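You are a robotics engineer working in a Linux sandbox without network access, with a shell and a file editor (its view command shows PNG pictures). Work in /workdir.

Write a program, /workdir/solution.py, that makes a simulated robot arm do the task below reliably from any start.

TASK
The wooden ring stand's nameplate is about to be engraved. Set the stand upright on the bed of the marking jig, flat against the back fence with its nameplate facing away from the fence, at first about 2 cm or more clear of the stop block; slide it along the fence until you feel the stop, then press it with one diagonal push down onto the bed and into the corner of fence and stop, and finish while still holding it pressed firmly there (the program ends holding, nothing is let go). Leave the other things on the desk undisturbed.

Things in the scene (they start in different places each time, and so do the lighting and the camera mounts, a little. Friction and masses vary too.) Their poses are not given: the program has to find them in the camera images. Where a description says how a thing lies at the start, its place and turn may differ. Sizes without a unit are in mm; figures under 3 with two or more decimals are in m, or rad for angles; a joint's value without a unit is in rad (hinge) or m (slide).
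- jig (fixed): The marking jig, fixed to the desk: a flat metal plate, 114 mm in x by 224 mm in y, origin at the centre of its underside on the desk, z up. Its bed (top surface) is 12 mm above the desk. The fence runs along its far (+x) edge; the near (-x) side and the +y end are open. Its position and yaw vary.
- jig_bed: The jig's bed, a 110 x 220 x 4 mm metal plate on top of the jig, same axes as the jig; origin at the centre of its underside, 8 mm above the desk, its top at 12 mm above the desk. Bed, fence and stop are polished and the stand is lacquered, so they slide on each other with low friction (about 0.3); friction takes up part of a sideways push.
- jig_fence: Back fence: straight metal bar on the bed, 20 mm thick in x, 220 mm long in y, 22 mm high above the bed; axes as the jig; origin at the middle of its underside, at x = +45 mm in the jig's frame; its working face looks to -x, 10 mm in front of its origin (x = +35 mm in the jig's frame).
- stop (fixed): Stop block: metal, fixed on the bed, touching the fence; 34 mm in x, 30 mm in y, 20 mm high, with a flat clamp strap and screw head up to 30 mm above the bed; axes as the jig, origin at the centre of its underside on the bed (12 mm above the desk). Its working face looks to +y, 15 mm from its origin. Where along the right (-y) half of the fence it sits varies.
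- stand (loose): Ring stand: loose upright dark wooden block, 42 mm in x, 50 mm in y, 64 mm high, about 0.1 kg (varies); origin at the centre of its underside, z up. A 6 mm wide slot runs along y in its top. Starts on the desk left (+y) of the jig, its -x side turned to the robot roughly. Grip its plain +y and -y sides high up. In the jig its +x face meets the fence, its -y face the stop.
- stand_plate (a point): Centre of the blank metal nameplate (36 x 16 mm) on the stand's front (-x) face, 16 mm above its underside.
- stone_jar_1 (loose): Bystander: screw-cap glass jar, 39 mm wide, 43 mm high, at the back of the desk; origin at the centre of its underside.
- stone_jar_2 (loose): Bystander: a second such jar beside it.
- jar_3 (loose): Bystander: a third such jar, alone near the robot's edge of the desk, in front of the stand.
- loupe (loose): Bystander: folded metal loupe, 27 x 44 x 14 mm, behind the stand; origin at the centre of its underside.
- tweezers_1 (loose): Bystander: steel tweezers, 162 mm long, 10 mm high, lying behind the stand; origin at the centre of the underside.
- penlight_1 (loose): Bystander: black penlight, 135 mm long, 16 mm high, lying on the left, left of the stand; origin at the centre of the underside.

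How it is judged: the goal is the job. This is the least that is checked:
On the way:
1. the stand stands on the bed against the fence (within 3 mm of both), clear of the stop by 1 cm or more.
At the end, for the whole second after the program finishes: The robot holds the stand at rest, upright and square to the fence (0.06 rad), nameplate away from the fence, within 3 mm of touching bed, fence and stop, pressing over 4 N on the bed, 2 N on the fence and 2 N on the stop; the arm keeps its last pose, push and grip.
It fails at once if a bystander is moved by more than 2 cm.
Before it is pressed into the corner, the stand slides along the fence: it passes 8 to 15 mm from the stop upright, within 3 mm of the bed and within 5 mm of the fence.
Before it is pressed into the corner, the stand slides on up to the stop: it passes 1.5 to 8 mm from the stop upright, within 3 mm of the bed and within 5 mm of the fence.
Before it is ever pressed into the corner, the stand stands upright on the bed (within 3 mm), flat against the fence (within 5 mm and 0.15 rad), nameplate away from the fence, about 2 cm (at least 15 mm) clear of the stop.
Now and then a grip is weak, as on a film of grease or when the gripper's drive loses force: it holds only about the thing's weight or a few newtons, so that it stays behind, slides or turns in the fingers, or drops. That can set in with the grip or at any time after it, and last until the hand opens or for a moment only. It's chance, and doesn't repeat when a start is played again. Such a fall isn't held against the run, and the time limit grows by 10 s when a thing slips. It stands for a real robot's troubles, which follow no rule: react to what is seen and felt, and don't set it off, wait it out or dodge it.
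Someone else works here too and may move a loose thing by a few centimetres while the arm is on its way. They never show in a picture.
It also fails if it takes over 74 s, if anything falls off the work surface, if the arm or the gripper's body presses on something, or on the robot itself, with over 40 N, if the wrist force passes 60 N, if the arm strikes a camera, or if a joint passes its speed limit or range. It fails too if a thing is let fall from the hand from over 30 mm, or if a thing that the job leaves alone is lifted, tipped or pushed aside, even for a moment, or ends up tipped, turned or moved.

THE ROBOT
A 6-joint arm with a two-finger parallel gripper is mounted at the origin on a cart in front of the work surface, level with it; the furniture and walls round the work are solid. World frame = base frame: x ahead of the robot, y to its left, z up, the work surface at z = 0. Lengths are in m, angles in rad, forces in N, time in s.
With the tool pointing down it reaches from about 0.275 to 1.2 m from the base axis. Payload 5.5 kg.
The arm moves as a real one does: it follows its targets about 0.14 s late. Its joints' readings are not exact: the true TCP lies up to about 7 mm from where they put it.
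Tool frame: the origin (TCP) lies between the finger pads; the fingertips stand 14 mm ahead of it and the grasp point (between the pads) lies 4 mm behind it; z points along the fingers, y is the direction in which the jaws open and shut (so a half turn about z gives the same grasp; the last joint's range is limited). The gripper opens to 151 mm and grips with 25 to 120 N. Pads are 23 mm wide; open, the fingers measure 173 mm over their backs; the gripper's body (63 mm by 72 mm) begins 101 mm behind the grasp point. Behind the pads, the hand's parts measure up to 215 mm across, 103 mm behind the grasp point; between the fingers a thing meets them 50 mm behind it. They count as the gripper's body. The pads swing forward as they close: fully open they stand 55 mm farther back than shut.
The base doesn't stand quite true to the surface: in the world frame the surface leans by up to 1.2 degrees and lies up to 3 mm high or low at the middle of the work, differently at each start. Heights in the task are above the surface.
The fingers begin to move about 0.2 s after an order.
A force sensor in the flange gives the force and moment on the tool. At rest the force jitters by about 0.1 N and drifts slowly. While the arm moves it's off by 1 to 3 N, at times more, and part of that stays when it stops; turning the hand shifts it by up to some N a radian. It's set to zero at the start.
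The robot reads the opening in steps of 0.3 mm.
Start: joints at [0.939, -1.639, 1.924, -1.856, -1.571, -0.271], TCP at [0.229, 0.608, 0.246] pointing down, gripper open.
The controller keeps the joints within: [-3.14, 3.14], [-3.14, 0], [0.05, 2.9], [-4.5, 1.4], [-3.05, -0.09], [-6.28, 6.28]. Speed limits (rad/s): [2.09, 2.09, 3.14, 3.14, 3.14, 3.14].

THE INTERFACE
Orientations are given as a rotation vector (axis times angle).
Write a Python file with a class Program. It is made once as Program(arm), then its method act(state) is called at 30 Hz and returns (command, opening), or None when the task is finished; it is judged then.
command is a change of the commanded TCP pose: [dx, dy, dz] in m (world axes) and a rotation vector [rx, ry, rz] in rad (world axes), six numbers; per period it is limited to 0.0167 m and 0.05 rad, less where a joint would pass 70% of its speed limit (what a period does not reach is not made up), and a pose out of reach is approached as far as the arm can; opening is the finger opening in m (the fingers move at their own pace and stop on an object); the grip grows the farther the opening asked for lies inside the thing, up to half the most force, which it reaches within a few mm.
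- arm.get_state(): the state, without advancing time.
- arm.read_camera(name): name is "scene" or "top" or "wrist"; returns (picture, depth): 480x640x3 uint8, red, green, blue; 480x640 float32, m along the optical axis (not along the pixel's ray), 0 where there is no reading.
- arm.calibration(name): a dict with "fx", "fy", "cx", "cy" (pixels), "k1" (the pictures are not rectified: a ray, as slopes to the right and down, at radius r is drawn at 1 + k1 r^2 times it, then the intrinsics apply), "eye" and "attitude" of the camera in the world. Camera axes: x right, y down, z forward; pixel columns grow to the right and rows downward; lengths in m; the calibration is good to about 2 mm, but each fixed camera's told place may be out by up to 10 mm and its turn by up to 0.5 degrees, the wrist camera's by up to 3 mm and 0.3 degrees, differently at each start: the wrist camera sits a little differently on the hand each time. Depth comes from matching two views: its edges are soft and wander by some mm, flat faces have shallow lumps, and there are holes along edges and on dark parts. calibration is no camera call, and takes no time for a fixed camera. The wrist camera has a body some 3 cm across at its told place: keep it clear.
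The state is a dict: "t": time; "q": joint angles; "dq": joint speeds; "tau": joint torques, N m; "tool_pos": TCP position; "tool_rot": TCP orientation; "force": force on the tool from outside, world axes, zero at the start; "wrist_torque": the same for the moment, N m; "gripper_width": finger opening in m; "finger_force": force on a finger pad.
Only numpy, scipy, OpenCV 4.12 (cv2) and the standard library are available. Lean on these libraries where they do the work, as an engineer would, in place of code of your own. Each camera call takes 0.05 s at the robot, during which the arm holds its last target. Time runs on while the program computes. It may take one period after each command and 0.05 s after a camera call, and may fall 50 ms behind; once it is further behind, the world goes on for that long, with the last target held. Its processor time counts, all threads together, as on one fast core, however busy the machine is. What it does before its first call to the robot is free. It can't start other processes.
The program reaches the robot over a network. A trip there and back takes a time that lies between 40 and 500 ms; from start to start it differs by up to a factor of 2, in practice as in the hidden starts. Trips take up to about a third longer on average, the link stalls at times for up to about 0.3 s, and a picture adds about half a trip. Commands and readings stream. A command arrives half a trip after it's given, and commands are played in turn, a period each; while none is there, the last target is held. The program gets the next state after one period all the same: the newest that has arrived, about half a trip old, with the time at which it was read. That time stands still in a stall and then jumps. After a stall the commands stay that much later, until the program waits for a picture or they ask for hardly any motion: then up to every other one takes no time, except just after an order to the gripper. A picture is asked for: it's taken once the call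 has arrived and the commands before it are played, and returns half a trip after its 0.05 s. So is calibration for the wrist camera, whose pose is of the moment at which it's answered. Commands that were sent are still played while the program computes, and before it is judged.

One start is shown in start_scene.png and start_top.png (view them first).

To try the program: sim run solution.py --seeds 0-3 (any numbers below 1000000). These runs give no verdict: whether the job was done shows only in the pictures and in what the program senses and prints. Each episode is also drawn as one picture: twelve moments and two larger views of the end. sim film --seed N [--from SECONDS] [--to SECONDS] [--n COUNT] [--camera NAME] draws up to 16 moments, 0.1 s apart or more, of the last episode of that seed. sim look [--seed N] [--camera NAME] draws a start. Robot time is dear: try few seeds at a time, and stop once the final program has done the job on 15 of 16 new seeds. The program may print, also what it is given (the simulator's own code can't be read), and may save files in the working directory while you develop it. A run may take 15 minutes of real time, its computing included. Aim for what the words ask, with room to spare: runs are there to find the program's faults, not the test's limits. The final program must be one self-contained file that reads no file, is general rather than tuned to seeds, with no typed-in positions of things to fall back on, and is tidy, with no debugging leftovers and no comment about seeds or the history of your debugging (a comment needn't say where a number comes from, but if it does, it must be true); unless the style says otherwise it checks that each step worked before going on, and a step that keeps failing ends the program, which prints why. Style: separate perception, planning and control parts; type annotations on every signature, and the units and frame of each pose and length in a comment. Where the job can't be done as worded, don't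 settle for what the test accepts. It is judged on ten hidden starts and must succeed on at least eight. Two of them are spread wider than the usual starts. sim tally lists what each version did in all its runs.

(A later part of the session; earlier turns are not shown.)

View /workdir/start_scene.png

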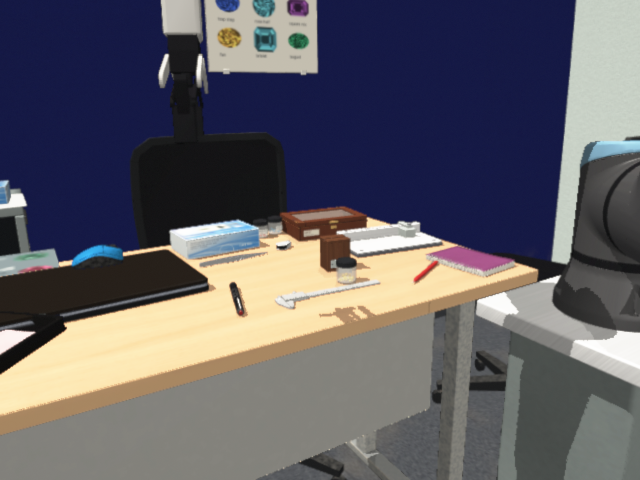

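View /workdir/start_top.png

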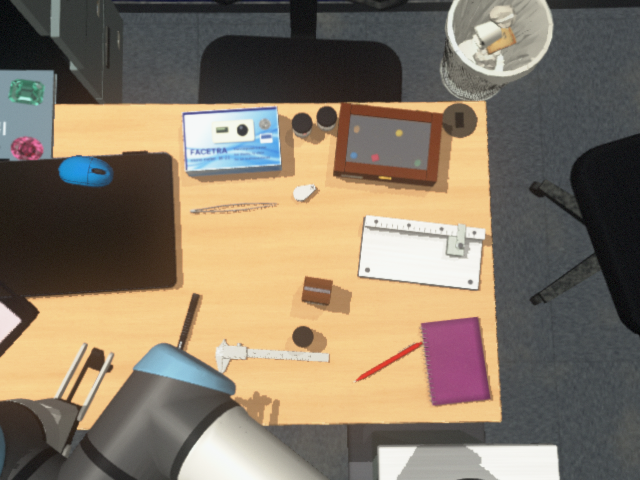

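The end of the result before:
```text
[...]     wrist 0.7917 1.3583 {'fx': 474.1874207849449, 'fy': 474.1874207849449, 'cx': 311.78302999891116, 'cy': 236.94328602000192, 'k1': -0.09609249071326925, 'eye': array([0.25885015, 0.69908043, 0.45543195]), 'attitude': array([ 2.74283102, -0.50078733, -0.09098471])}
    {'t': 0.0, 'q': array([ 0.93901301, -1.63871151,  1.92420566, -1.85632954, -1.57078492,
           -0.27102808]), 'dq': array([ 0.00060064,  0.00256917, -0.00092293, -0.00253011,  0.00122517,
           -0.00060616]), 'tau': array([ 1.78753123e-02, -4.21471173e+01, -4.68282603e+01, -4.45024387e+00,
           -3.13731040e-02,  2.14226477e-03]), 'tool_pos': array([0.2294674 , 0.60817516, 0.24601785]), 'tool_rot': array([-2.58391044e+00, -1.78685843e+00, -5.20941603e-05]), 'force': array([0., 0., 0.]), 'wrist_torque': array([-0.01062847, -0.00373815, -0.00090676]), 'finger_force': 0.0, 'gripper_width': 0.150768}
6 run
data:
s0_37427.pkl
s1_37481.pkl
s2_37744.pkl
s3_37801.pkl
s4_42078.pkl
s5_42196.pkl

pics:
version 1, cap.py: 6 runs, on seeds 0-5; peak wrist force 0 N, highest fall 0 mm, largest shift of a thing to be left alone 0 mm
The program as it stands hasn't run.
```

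```bash
cd /workdir; cat > lib.py <<'E'
import numpy as np, cv2, pickle, glob
from scipy.spatial.transform import Rotation as R
def cloud(depth,c):
    v,u=np.mgrid[:480,:640]
    K=np.array([[c['fx'],0,c['cx']],[0,c['fy'],c['cy']],[0,0,1]])
    n=cv2.undistortPoints(np.stack([u,v],-1).reshape(-1,1,2).astype(np.float32),K,np.array([c['k1'],0,0,0])).reshape(480,640,2)
    p=np.dstack([n,np.ones((480,640))])*depth[...,None]
    return p@R.from_rotvec(c['attitude']).as_matrix().T+c['eye']
E
cat > v.py <<'E'
from lib import *
rows=[]
for f in sorted(glob.glob('data/s*.pkl')):
    d=pickle.load(open(f,'rb')); im,dp,c=d['top']; P=cloud(dp,c)
    z=np.clip((P[...,2]+.015)/.09,0,1); h=cv2.applyColorMap((z*255).astype(np.uint8),cv2.COLORMAP_TURBO); h[dp==0]=0
    rows.append(np.vstack([im[80:440,160:560,::-1],h[80:440,160:560]]))
cv2.imwrite('a.png',cv2.resize(np.hstack(rows[:3]),None,fx=1.5,fy=1.5));cv2.imwrite('b.png',cv2.resize(np.hstack(rows[3:]),None,fx=1.5,fy=1.5))
cv2.imwrite('c.png',d['wrist'][0][...,::-1])
st=d['st'];Rt=R.from_rotvec(st['tool_rot']);c=d['wrist'][2]
print(Rt.as_matrix(),Rt.inv().apply(c['eye']-st['tool_pos']),(Rt.inv()*R.from_rotvec(c['attitude'])).as_matrix())
E
python3 v.py
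```

View /workdir/a.png

View /workdir/b.png

View /workdir/c.png

```text
[[ 3.52980957e-01  9.35630506e-01  1.38624549e-05]
 [ 9.35630505e-01 -3.52980957e-01  3.82621127e-05]
 [ 4.06923825e-05 -5.35661446e-07 -9.99999999e-01]] [ 0.09543382 -0.00459655 -0.20941022] [[-4.79387951e-04 -9.36630790e-01 -3.50317761e-01]
 [ 9.99999844e-01 -3.48379805e-04 -4.36987904e-04]
 [ 2.87252692e-04 -3.50317916e-01  9.36630811e-01]]
```

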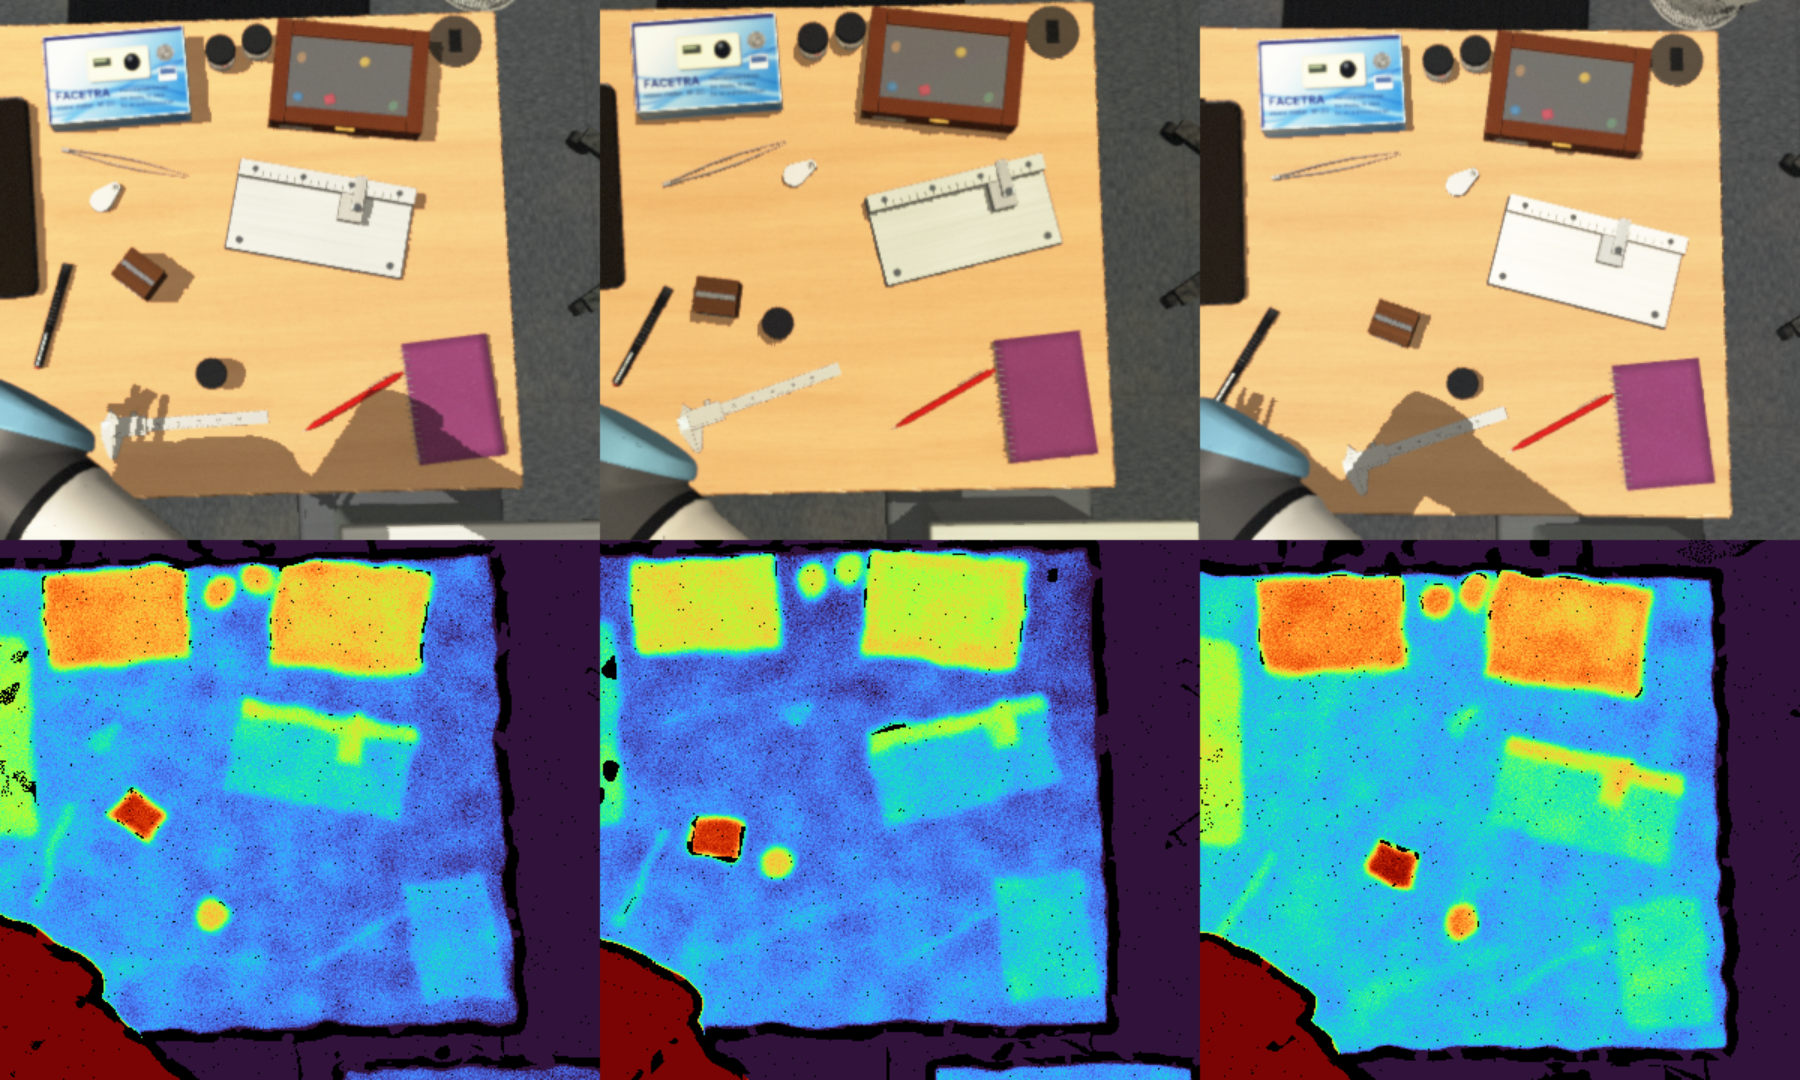

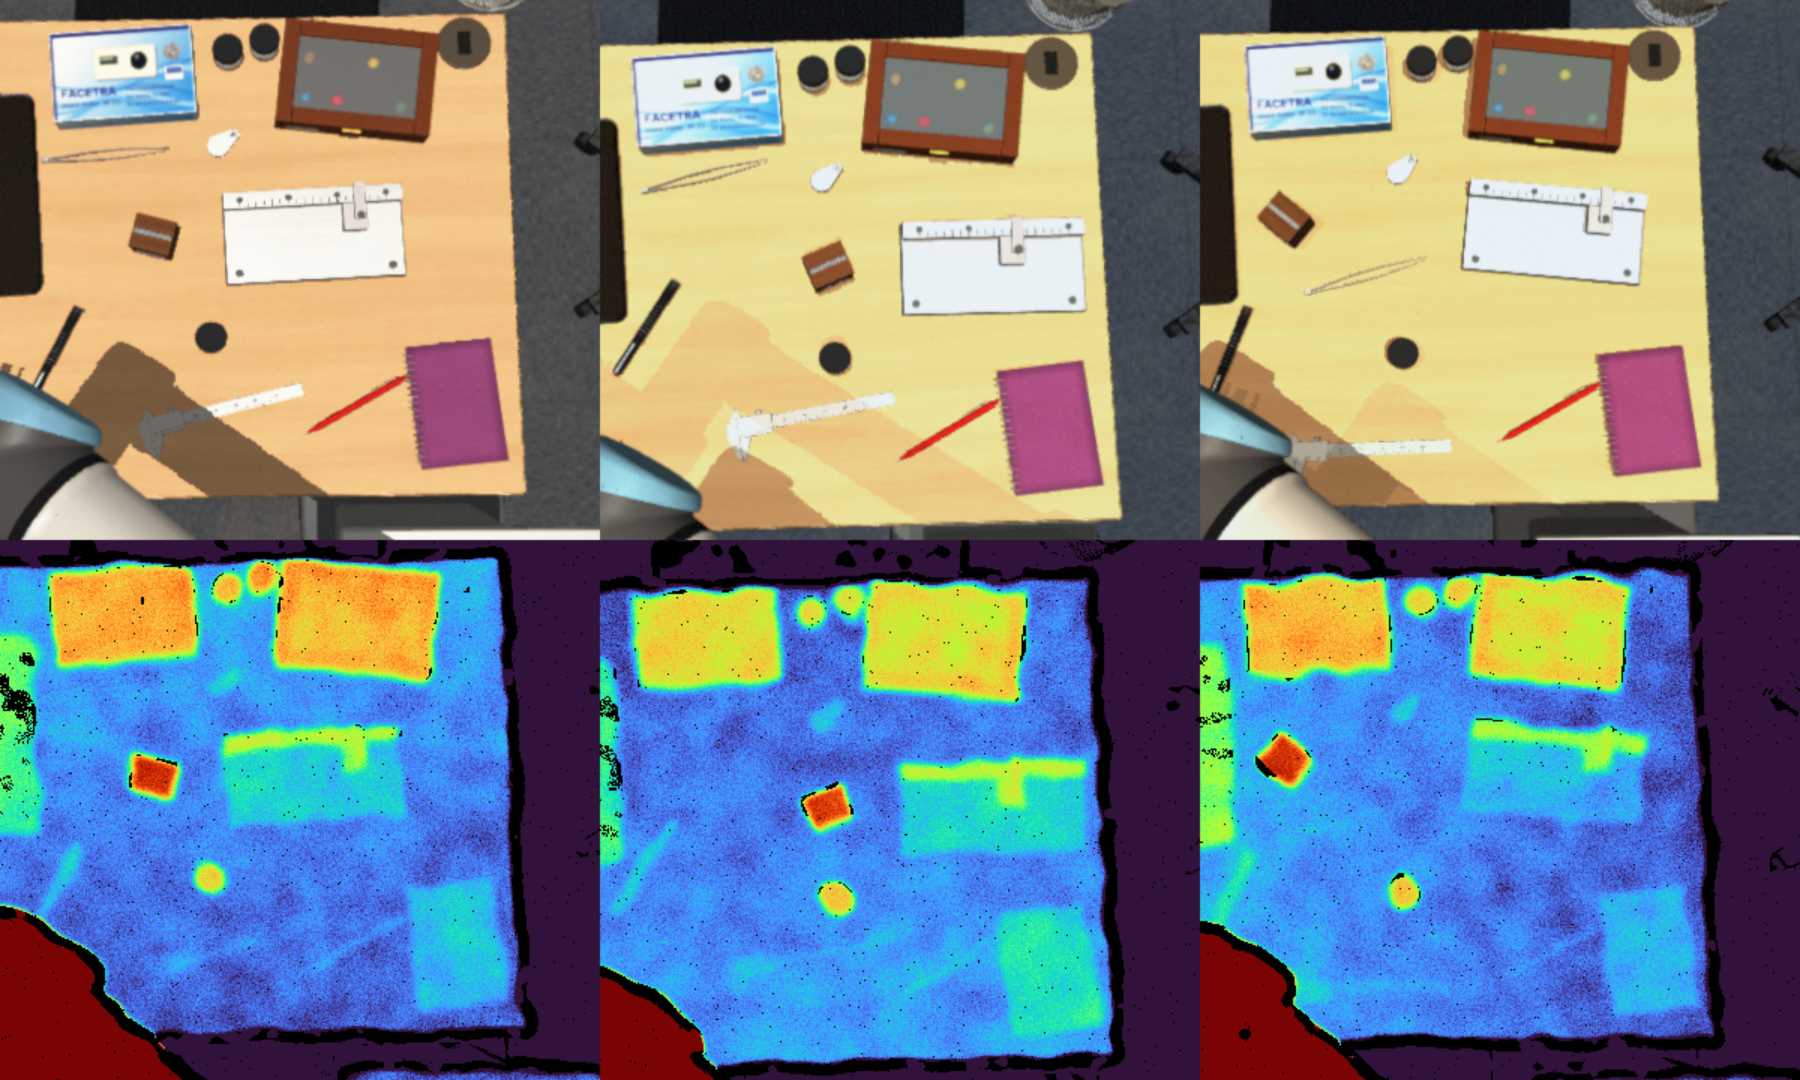

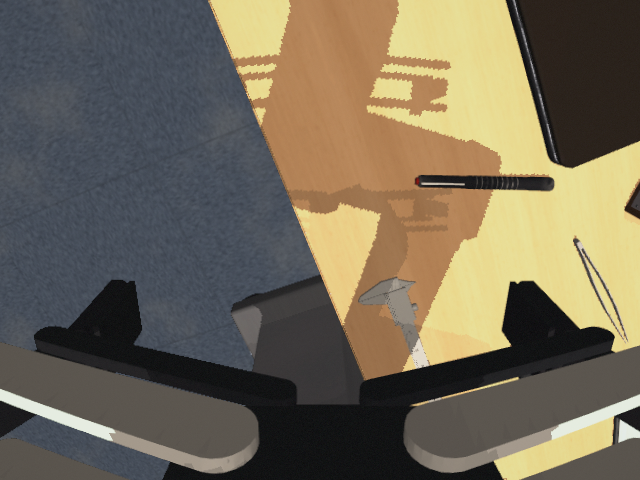

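```bash
cd /workdir; cat > coarse.py <<'E'
from lib import *
from scipy import ndimage as ni
CELL=.002; X0,Y0=.2,-.3; NX,NY=300,450
def plane(P,ok):
    p=P[ok][::7]; p=p[(abs(p[:,2])<.03)&(p[:,0]>.25)&(p[:,0]<.8)&(abs(p[:,1]-.15)<.4)]
    A=np.c_[p[:,:2],np.ones(len(p))]; c=np.array([0,0,np.median(p[:,2])])
    for tol in (.012,.008,.005,.004,.003):
        k=abs(A@c-p[:,2])<tol; c=np.linalg.lstsq(A[k],p[k,2],rcond=None)[0]
    return c
def coarse(im,dp,c):
    P=cloud(dp,c); ok=dp>0; pl=plane(P,ok)
    H=P[...,2]-P[...,0]*pl[0]-P[...,1]*pl[1]-pl[2]
    m=(ok&(H>.054)&(H<.08)).astype(np.uint8); m=cv2.morphologyEx(m,cv2.MORPH_CLOSE,np.ones((3,3)))
    n,l=cv2.connectedComponents(m); st=None
    for i in range(1,n):
        q=P[(l==i)&ok]
        if len(q)<200: continue
        (x,y),(a,b),an=cv2.minAreaRect(q[:,:2].astype(np.float32)*1000)
        if 30<min(a,b) and max(a,b)<65:
            an=np.radians(an if a<b else an+90); st=(x/1e3,y/1e3,(an+np.pi/2)%np.pi-np.pi/2,a,b)
    k=ok&(H>-.02)
    i=((P[k][:,0]-X0)/CELL).astype(int); j=((P[k][:,1]-Y0)/CELL).astype(int); g=(i>=0)&(i<NX)&(j>=0)&(j<NY)
    s=np.bincount(i[g]*NY+j[g],np.clip(H[k][g],-.005,.06),NX*NY).reshape(NX,NY); w=np.bincount(i[g]*NY+j[g],None,NX*NY).reshape(NX,NY)
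    hm=(cv2.GaussianBlur(s,(0,0),1)/np.maximum(cv2.GaussianBlur(w*1.,(0,0),1),1e-3)).astype(np.float32)
    best=(9e9,)
    gx,gy=np.mgrid[-70:71,-70:71]*CELL
    for yaw in np.arange(-.8,.8,.03):
        u=gx*np.cos(yaw)+gy*np.sin(yaw); v=-gx*np.sin(yaw)+gy*np.cos(yaw)
        T=np.where((abs(u)<.056)&(abs(v)<.111),np.where(u>.035,.034,.012),0).astype(np.float32)
        M=((abs(u)<.069)&(abs(v)<.124)).astype(np.float32)
        r=cv2.matchTemplate(hm,T,cv2.TM_SQDIFF,mask=M)/M.sum(); mn,_,loc,_=cv2.minMaxLoc(r)
        if mn<best[0]: best=(mn,X0+(loc[1]+70.5)*CELL,Y0+(loc[0]+70.5)*CELL,yaw)
    return pl,st,(best[0]**.5,)+best[1:]
if __name__=='__main__':
  import time
  for f in sorted(glob.glob('data/s*.pkl')):
    d=pickle.load(open(f,'rb')); t=time.process_time(); r=coarse(*d['top']); print(*[np.round(x,4) for x in r],time.process_time()-t)
E
python3 coarse.py
cat > probe.py <<'E'
import sys; sys.path.insert(0,'/workdir')
from coarse import *
import time
def down(yaw): return R.from_euler('z',yaw+np.pi)*R.from_euler('x',np.pi)
class Program:
    def __init__(s,arm):
        s.arm=arm; s.g=s.run(); s.log=[]; s.pics={}; s.w=.151; s.tag=''
    def act(s,st):
        s.st=st
        if not s.log: s.p=st['tool_pos'].copy(); s.r=R.from_rotvec(st['tool_rot'])
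        s.log.append(dict(st,cmd=s.p.copy(),tag=s.tag))
        try: return next(s.g),s.w
        except StopIteration:
            pickle.dump((s.log,s.pics),open(f'/workdir/data/p{int(time.time())}.pkl','wb'))
    def move(s,p,r=None,v=.2,smooth=True):
        r=r or s.r; p0,r0=s.p.copy(),s.r; d=np.array(p)-p0; w=(r*r0.inv()).as_rotvec()
        n=int(max(np.linalg.norm(d)/v,np.linalg.norm(w)/.85,.1)*30)+1; a0=0
        for i in range(1,n+1):
            a=i/n; a=a*a*(3-2*a) if smooth else a
            s.p=p0+a*d; yield np.r_[d,w]*(a-a0); a0=a
        s.r=r
    def wait(s,T):
        for i in range(int(T*30)): yield np.zeros(6)
    def pic(s,n,c='wrist'):
        s.pics[n]=s.arm.read_camera(c)+(s.arm.calibration(c),s.arm.get_state()); return s.pics[n][:3]
    def guard(s,d,thr,tag,v=.002,mx=.03):
        s.tag=tag; yield from s.wait(1); f0=s.st['force'].copy()
        for i in range(int(mx/v*30)):
            if -(s.st['force']-f0)@d>thr: break
            s.p=s.p+d*v/30; yield np.r_[d*v/30,0,0,0]
        yield from s.wait(1.2); print(tag,s.st['t'],s.st['force']-f0,s.st['tool_pos'],s.p)
    def run(s):
        pl,st,jg=coarse(*s.pic('top','top')); print(pl,st,jg)
        J=np.r_[jg[1:3],0]; ex=np.array([np.cos(jg[3]),np.sin(jg[3]),0]); ez=np.array([0,0,1.]); ey=np.cross(ez,ex)
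        yield from s.move(J+ez*.13+ex*.0,down(jg[3])); yield from s.wait(.6); s.pic('jig')
        s.w=.09
        S=np.r_[st[:2],0]
        yield from s.move(S+ez*.13,down(st[2])); yield from s.wait(.6); im,dp,c=s.pic('hover')
        P=cloud(dp,c); pl=plane(P,dp>0); H=P[...,2]-P[...,0]*pl[0]-P[...,1]*pl[1]-pl[2]
        q=P[(dp>0)&(H>.057)&(H<.075)&(np.linalg.norm(P[...,:2]-S[:2],axis=2)<.08)]
        (x,y),(a,b),an=cv2.minAreaRect(q[:,:2].astype(np.float32)*1000); an=np.radians(an); an=(an-st[2]+np.pi/4)%(np.pi/2)-np.pi/4+st[2]
        z0=pl@[x/1e3,y/1e3,1]; print(pl,x,y,a,b,an,z0,np.median(q[:,2]))
        S=np.array([x/1e3,y/1e3,z0])
        yield from s.move(S+ez*.052,down(an),v=.08); yield from s.wait(.6); s.pic('pre')
        s.tag='close'; s.w=.035; yield from s.wait(2); s.pic('grip'); s.pic('grip_scene','scene')
        s.tag='lift'; yield from s.move(s.p+ez*.06,v=.08); yield from s.wait(.8); s.pic('lift')
        T=J+ex*.002+ey*.035; T[2]=s.p[2]
        yield from s.move(T,down(jg[3]),v=.12); T[2]=pl@[T[0],T[1],1]+.052+.012+.006
        yield from s.move(T,v=.06); yield from s.wait(.6); s.pic('over')
        yield from s.guard(-ez,8,'bed'); s.pic('bed')
        yield from s.move(s.p+ez*.002)
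        yield from s.guard(ex,8,'fence'); s.pic('fence')
        yield from s.move(s.p-ex*.002)
        yield from s.guard(-ey,8,'stop',v=.004,mx=.08); s.pic('stop'); s.pic('stop_scene','scene'); s.pic('stop_top','top')
E
sim run probe.py --seeds 2
```

```text
[ 0.0013  0.0172 -0.004 ] [ 0.4667  0.3976 -0.6482 46.5486 35.0611] [ 0.0063  0.535   0.171  -0.2   ] 0.4333294750000001
[-0.0195  0.0036  0.0066] [ 0.4188  0.4203 -0.1951 52.7153 41.5338] [0.0061 0.509  0.121  0.22  ] 0.3771972750000001
[-0.006   0.0093  0.0083] [ 0.417   0.342  -0.3378 47.5595 35.6511] [ 0.0059  0.499   0.107  -0.23  ] 0.3827115230000002
[ 0.0186  0.0007 -0.0088] [ 0.5037  0.3749 -0.2885 48.484  37.3156] [0.0058 0.509  0.181  0.04  ] 0.3803934040000003
[-0.0172 -0.0037  0.0092] [ 0.4884  0.2819  0.337  32.5842 43.8021] [0.0059 0.485  0.079  0.01  ] 0.3899814309999998
[-0.002   0.0164 -0.0032] [ 0.5351  0.4556 -0.6589 44.3158 40.7558] [ 0.0067  0.519   0.125  -0.11  ] 0.3852645720000001
seed 2: ran (44.27 s, 0.42 s of it while the program computed)
  peaks (forces smoothed over 0.04 s; joint_speed as a share of its limit): {'wrist_N': 21.04, 'joint_speed': 0.48}; upsets: ['stand was moved 19 mm at 2.2 s']
  printed:
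    [ 0.0013109   0.01721558 -0.0040059 ] (0.4667481384277344, 0.39764666748046873, np.float64(-0.6481754592797531), 46.54856491088867, 35.0611457824707) (0.006342340614089011, 0.535, 0.17100000000000004, np.float64(-0.1999999999999995))
    [ 0.01449374  0.01775955 -0.00635209] 482.09820556640625 386.7947998046875 151.2455596923828 44.942501068115234 -0.6953210671622894 0.0075046219445602585 0.07076211655661505
    bed 22.05 [-2.60338764 -0.13535763 13.58158459] [0.54475871 0.2049613  0.06938422] [0.54391356 0.20490499 0.06850361]
    fence 30.325 [-14.00752849   1.73687127   9.05259948] [0.55334651 0.2029893  0.06987725] [0.55475963 0.20270638 0.07050361]
    stop 41.9417 [ 4.56806647 20.32586354 -3.72828138] [0.5460095  0.17091889 0.07053328] [0.54591229 0.16912808 0.07050361]
seed 2 drawn, picture: /workdir/pics/film_7_2.png
1 run
```

View /workdir/pics/film_7_2.png

```bash
cd /workdir; cat > v2.py <<'E'
from coarse import *
log,pics=pickle.load(open(sorted(glob.glob('data/p*.pkl'))[-1],'rb'))
def hv(n):
    im,dp,c,st=pics[n]; P=cloud(dp,c); z=np.clip((P[...,2]+.005)/.11,0,1); h=cv2.applyColorMap((z*255).astype(np.uint8),cv2.COLORMAP_TURBO); h[dp==0]=0
    return np.vstack([im[...,::-1],h])
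cv2.imwrite('a.png',np.hstack([hv(n) for n in('jig','hover','pre')]))
cv2.imwrite('b.png',np.hstack([hv(n) for n in('grip','over','stop')]))
import matplotlib; matplotlib.use('Agg'); import matplotlib.pyplot as plt
t=np.array([l['t'] for l in log]); g=lambda k:np.array([l[k] for l in log])
f,a=plt.subplots(4,figsize=(18,12),sharex=True); a[0].plot(t,g('force')); a[1].plot(t,np.clip((g('cmd')-g('tool_pos'))*1e3,-4,4)); a[2].plot(t,g('finger_force'),t,g('gripper_width')*1e3); a[3].plot(t,g('wrist_torque'))
for x in a: x.grid()
plt.tight_layout(); plt.savefig('c.png')
E
python3 v2.py
```

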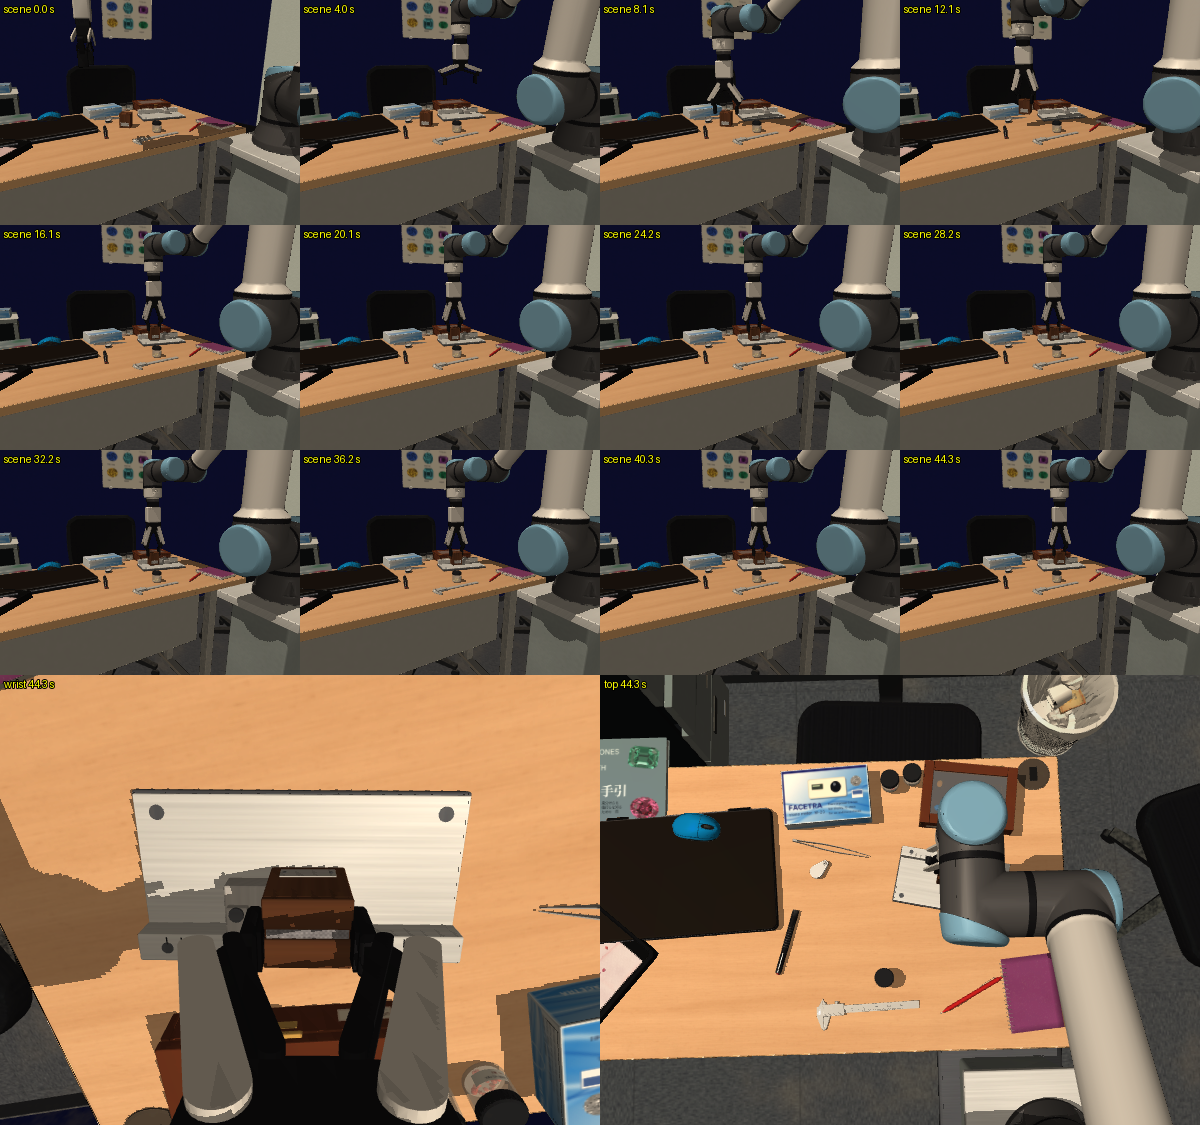

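```text
Traceback (most recent call last):
  File "/workdir/v2.py", line 8, in <module>
    import matplotlib; matplotlib.use('Agg'); import matplotlib.pyplot as plt
    ^^^^^^^^^^^^^^^^^
ModuleNotFoundError: No module named 'matplotlib'
```

```bash
cd /workdir; cat > plot.py <<'E'
import numpy as np, cv2
def plot(t,series,fn,W=1800,H=260):
    out=[]
    for name,y in series:
        y=np.array(y).reshape(len(t),-1); im=np.full((H,W,3),255,np.uint8); lo,hi=y.min(),y.max()+1e-6
        X=(t-t[0])/(t[-1]-t[0])*(W-60)+55; Y=lambda v:H-10-(v-lo)/(hi-lo)*(H-20)
        step=10**np.floor(np.log10((hi-lo)/2)); step*=1 if (hi-lo)/step<8 else 2 if (hi-lo)/step<15 else 5
        for v in np.arange(np.ceil(lo/step)*step,hi,step):
            cv2.line(im,(55,int(Y(v))),(W,int(Y(v))),(220,)*3); cv2.putText(im,f'{v:.3g}',(0,int(Y(v))+4),0,.45,(0,0,0))
        for s in np.arange(np.ceil(t[0]),t[-1],1):
            x=int((s-t[0])/(t[-1]-t[0])*(W-60)+55); cv2.line(im,(x,0),(x,H),(220,)*3); cv2.putText(im,str(int(s)),(x,H-2),0,.4,(0,0,0))
        for k in range(y.shape[1]): cv2.polylines(im,[np.c_[X,Y(y[:,k])].astype(np.int32)],False,[(0,0,255),(0,150,0),(255,0,0)][k%3],1,cv2.LINE_AA)
        cv2.putText(im,name,(70,20),0,.6,(0,0,0)); out.append(im)
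    cv2.imwrite(fn,np.vstack(out))
E
sed -i '/matplotlib/,$d' v2.py; cat >> v2.py <<'E'
from plot import plot
t=np.array([l['t'] for l in log]); g=lambda k:np.array([l[k] for l in log])
plot(t,[('F',g('force')),('cmd-pos',np.clip((g('cmd')-g('tool_pos'))*1e3,-4,4)),('grip',np.c_[g('finger_force'),g('gripper_width')*1e3]),('M',g('wrist_torque'))],'c.png')
E
python3 v2.py
```

View /workdir/a.png

View /workdir/b.png

View /workdir/c.png

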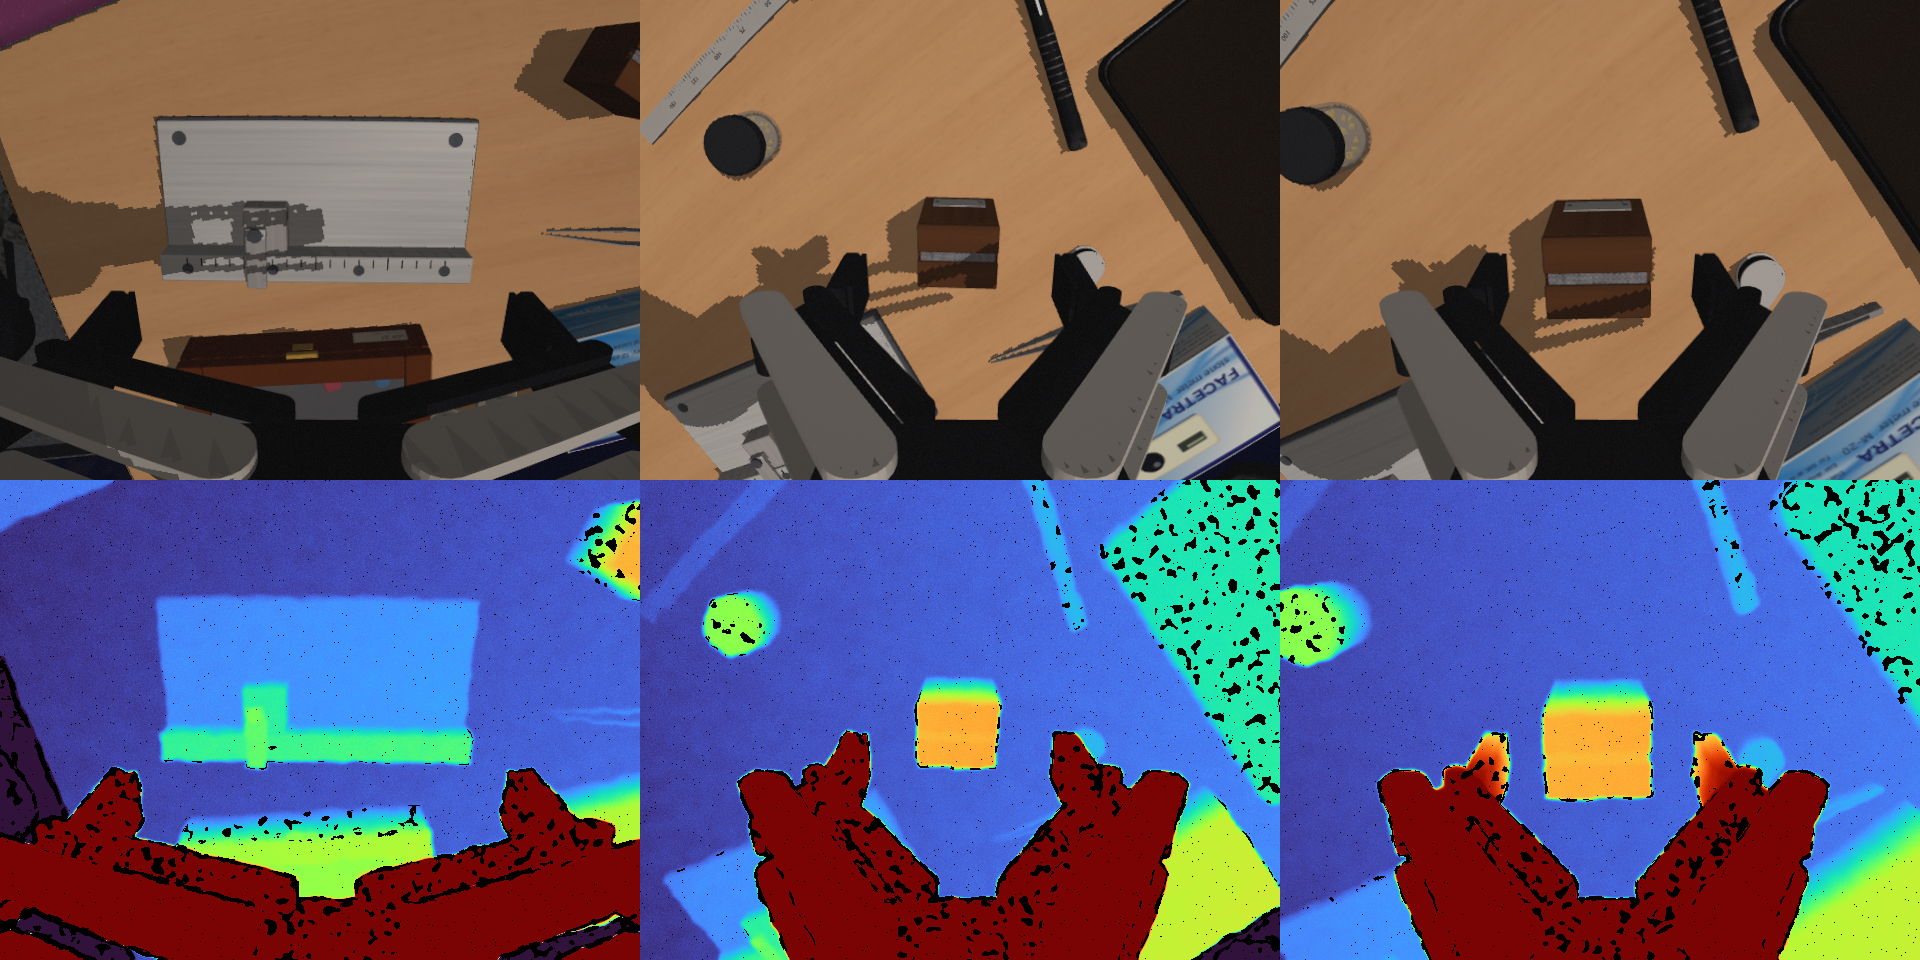

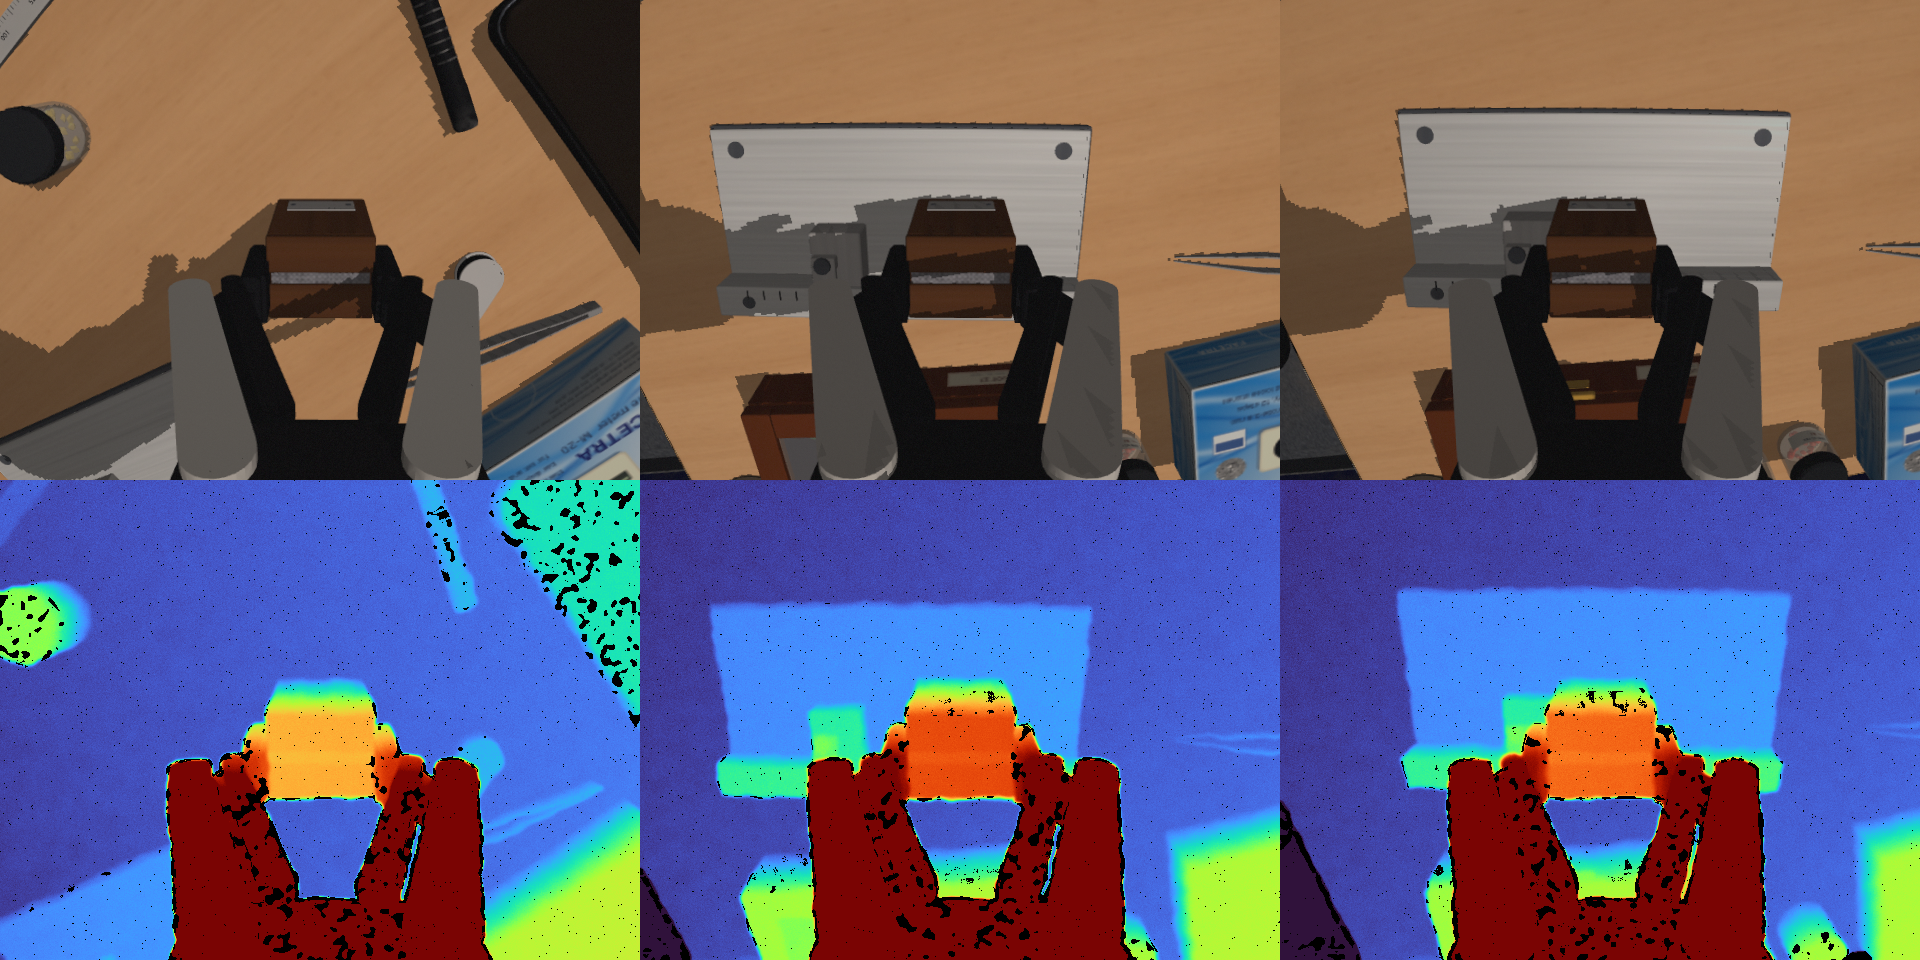

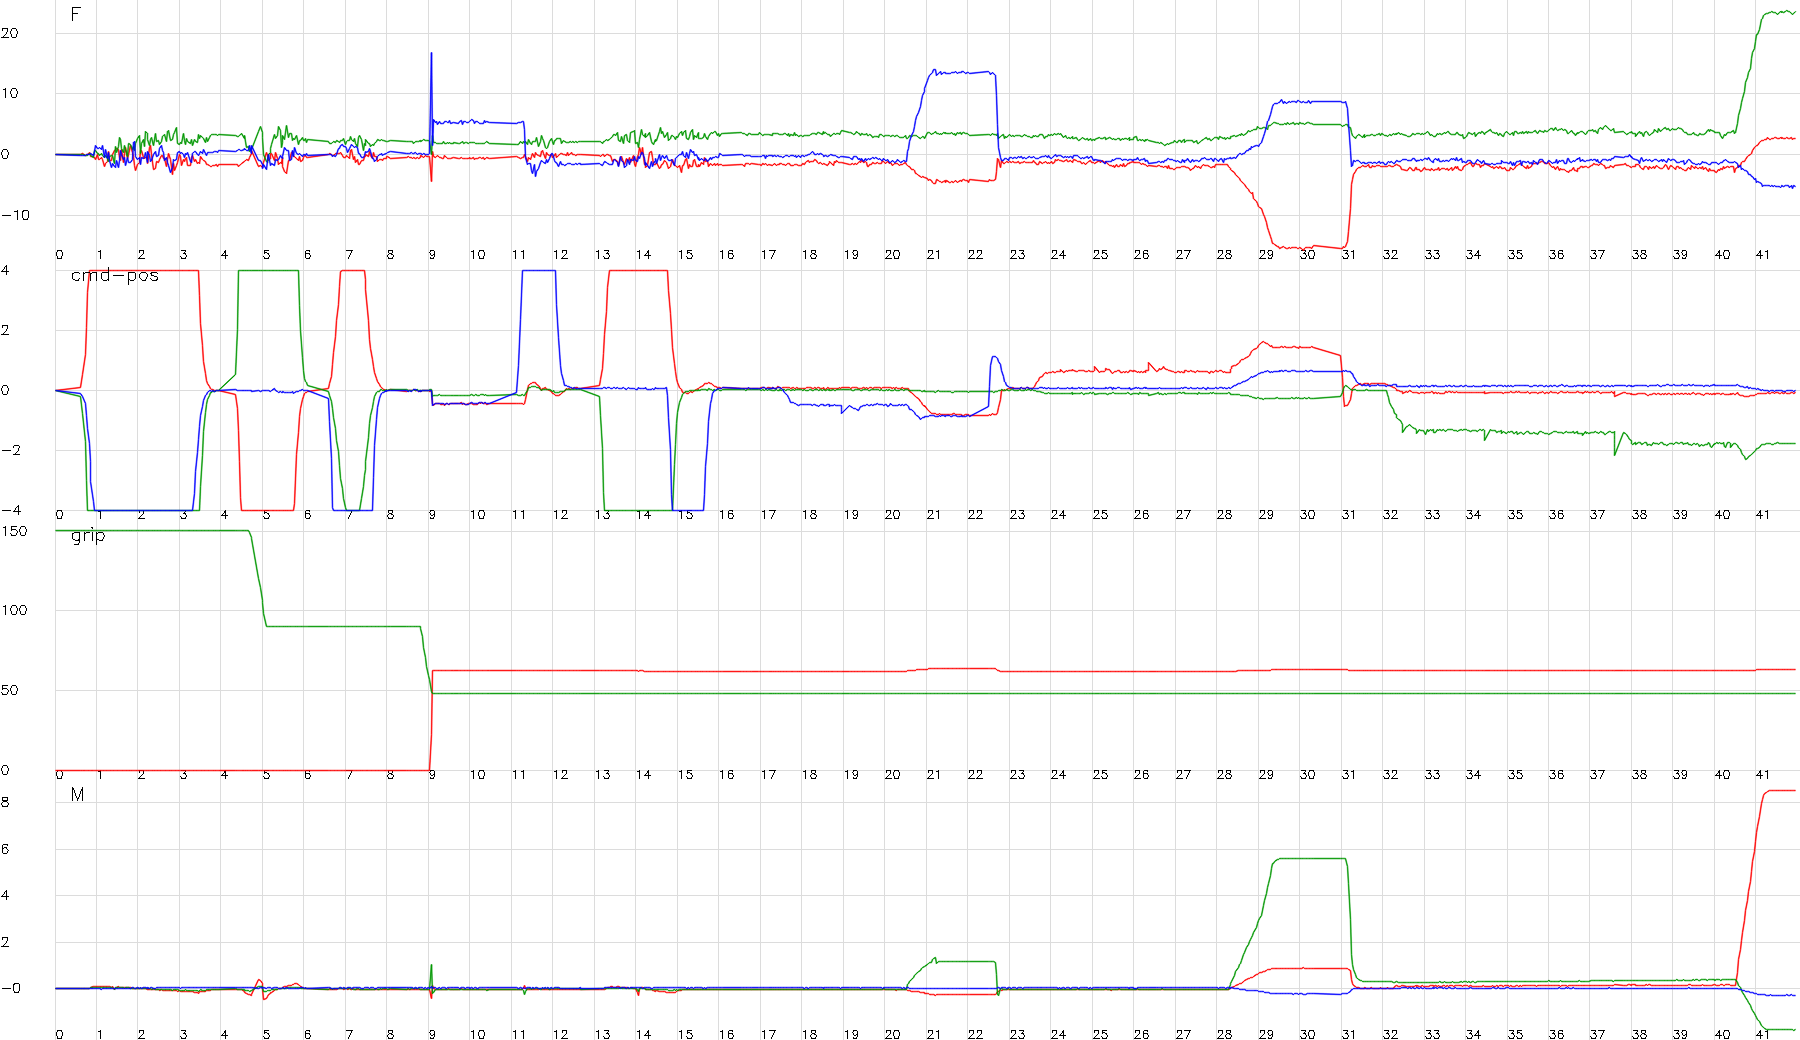

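```bash
cd /workdir; cat > v3.py <<'E'
from coarse import *
np.set_printoptions(precision=4,suppress=True,linewidth=150)
log,pics=pickle.load(open(sorted(glob.glob('data/p*.pkl'))[0],'rb'))
for n in ('jig','hover','pre','grip','lift','over','bed','fence','stop'):
    im,dp,c,st=pics[n]; Rt=R.from_rotvec(st['tool_rot'])
    P=(cloud(dp,c)-st['tool_pos'])@Rt.as_matrix()
    print(n,Rt.inv().apply(c['eye']-st['tool_pos']),(Rt.inv()*R.from_rotvec(c['attitude'])).as_rotvec(),st['gripper_width'])
    if n in('jig','hover'):
        q=P[(dp>0)&(P[...,2]<.03)&(abs(P[...,0])<.012)&(abs(P[...,1])<.1)&(im.max(2)<30)]; print('  tip',np.percentile(q[:,2],[95,98,99.5])); continue
    ok=(dp>0)&(abs(P[...,1]-.002)<.018)
    q=P[ok&(abs(P[...,0])<.016)&(P[...,2]<0)&(P[...,2]>-.025)]; a=np.linalg.lstsq(np.c_[q[:,:2],np.ones(len(q))],q[:,2],rcond=None)[0]
    q=P[ok&(P[...,2]>-.004)&(P[...,2]<.04)&(abs(P[...,0]-.02)<.01)]; b=np.linalg.lstsq(np.c_[q[:,1:],np.ones(len(q))],q[:,0],rcond=None)[0]
    print('  top',a,'front',b,len(q))
    q=P[(dp>0)&(abs(P[...,0])<.016)&(abs(P[...,1]-.002)>.029)&(abs(P[...,1])<.045)&(P[...,2]<.03)&(im.max(2)<30)]
    if len(q):print('  tip',np.percentile(q[:,2],[95,98,99.5]))
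cv2.imwrite('a.png',cv2.resize(np.hstack([pics[n][0][180:340,230:410,::-1] for n in('grip','bed','fence','stop')]),None,fx=2.6,fy=2.6)*2)
for l in log[::15]:
    if l['tag'] in('bed','fence','stop') and np.linalg.norm(l['force'])>8: print(l['t'],l['force'],l['wrist_torque'],(l['tool_pos']-l['cmd'])*1e3,l['q'])
E
python3 v3.py
```

View /workdir/a.png

```text
jig [ 0.0954 -0.0046 -0.2094] [-0.2805 -0.2811  1.5529] 0.150768
  tip [-0.0503 -0.0461 -0.0388]
hover [ 0.0954 -0.0046 -0.2094] [-0.2805 -0.2811  1.5529] 0.09004200000000001
  tip [-0.014  -0.0066  0.0052]
pre [ 0.0954 -0.0046 -0.2094] [-0.2805 -0.2811  1.5529] 0.09004200000000001
  top [ 0.0039 -0.0223 -0.011 ] front [0.019  0.0084 0.0215] 1995
  tip [-0.0204 -0.0122 -0.0082]
grip [ 0.0954 -0.0046 -0.2094] [-0.2805 -0.2811  1.5529] 0.047813
  top [ 0.0039 -0.0211 -0.0104] front [0.0029 0.0153 0.0217] 2035
  tip [-0.0072 -0.0004  0.0045]
lift [ 0.0954 -0.0046 -0.2094] [-0.2805 -0.2811  1.5529] 0.047813
  top [-0.0021 -0.0204 -0.0105] front [-0.008   0.0171  0.0216] 2029
  tip [-0.0067  0.0014  0.0113]
over [ 0.0954 -0.0046 -0.2094] [-0.2805 -0.2811  1.5529] 0.047813
  top [-0.0017 -0.0164 -0.0105] front [0.0003 0.006  0.0217] 1891
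  tip [-0.0074 -0.0005  0.005 ]
bed [ 0.0954 -0.0046 -0.2094] [-0.2806 -0.2811  1.5529] 0.047813
  top [ 0.0044 -0.0186 -0.0106] front [0.004  0.0141 0.0216] 1991
  tip [-0.0082 -0.0001  0.0061]
fence [ 0.0954 -0.0046 -0.2094] [-0.2805 -0.2811  1.5529] 0.047813
  top [-0.004  -0.0226 -0.0105] front [0.0007 0.0273 0.0217] 2000
  tip [-0.0073  0.0003  0.0074]
stop [ 0.0954 -0.0046 -0.2094] [-0.2805 -0.2811  1.5529] 0.047813
  top [ 0.0027 -0.0242 -0.0104] front [0.0004 0.0191 0.0215] 1814
  tip [-0.0083 -0.0005  0.0058]
21.2917 [-4.211   3.4795 13.3171] [-0.2454  1.1447 -0.0029] [0.8234 0.0316 0.8787] [ 0.0563 -1.6117  2.2463 -2.2071 -1.5709 -2.8853]
21.7833 [-4.4687  3.4561 13.5356] [-0.2567  1.1632  0.0086] [0.8158 0.0506 0.8788] [ 0.0563 -1.6117  2.2463 -2.207  -1.5709 -2.8853]
22.6917 [-2.7475  3.1873  9.8172] [-0.1934  0.6016  0.001 ] [ 0.8133  0.0422 -1.0996] [ 0.0563 -1.6117  2.2462 -2.2069 -1.5708 -2.8853]
29.1917 [-11.1868   4.3858   4.682 ] [ 0.7833  4.0754 -0.1733] [-1.5447  0.289  -0.6059] [ 0.0516 -1.5977  2.2309 -2.2017 -1.5704 -2.89  ]
29.6833 [-15.3434   5.0572   8.4156] [ 0.8723  5.5888 -0.2305] [-1.4269  0.2823 -0.6402] [ 0.0516 -1.5973  2.2304 -2.2012 -1.5703 -2.8902]
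30.1833 [-15.2306   5.2367   8.6186] [ 0.8752  5.5878 -0.2143] [-1.4154  0.2965 -0.6094] [ 0.0516 -1.5973  2.2304 -2.2012 -1.5703 -2.8902]
40.825 [-0.105  13.5567 -3.1657] [ 4.1947 -0.613  -0.1398] [ 0.2046  2.2135 -0.0664] [-0.006  -1.6296  2.2603 -2.2013 -1.5692 -2.9478]
41.3167 [ 2.4886 23.4681 -5.083 ] [ 8.5096 -1.7565 -0.284 ] [0.1021 1.7691 0.0338] [-0.0082 -1.6308  2.2613 -2.2016 -1.5672 -2.9504]
41.8167 [ 2.6676 23.5368 -5.4528] [ 8.5396 -1.7768 -0.2768] [0.1022 1.7941 0.0253] [-0.0082 -1.6308  2.2613 -2.2017 -1.5672 -2.9505]
```

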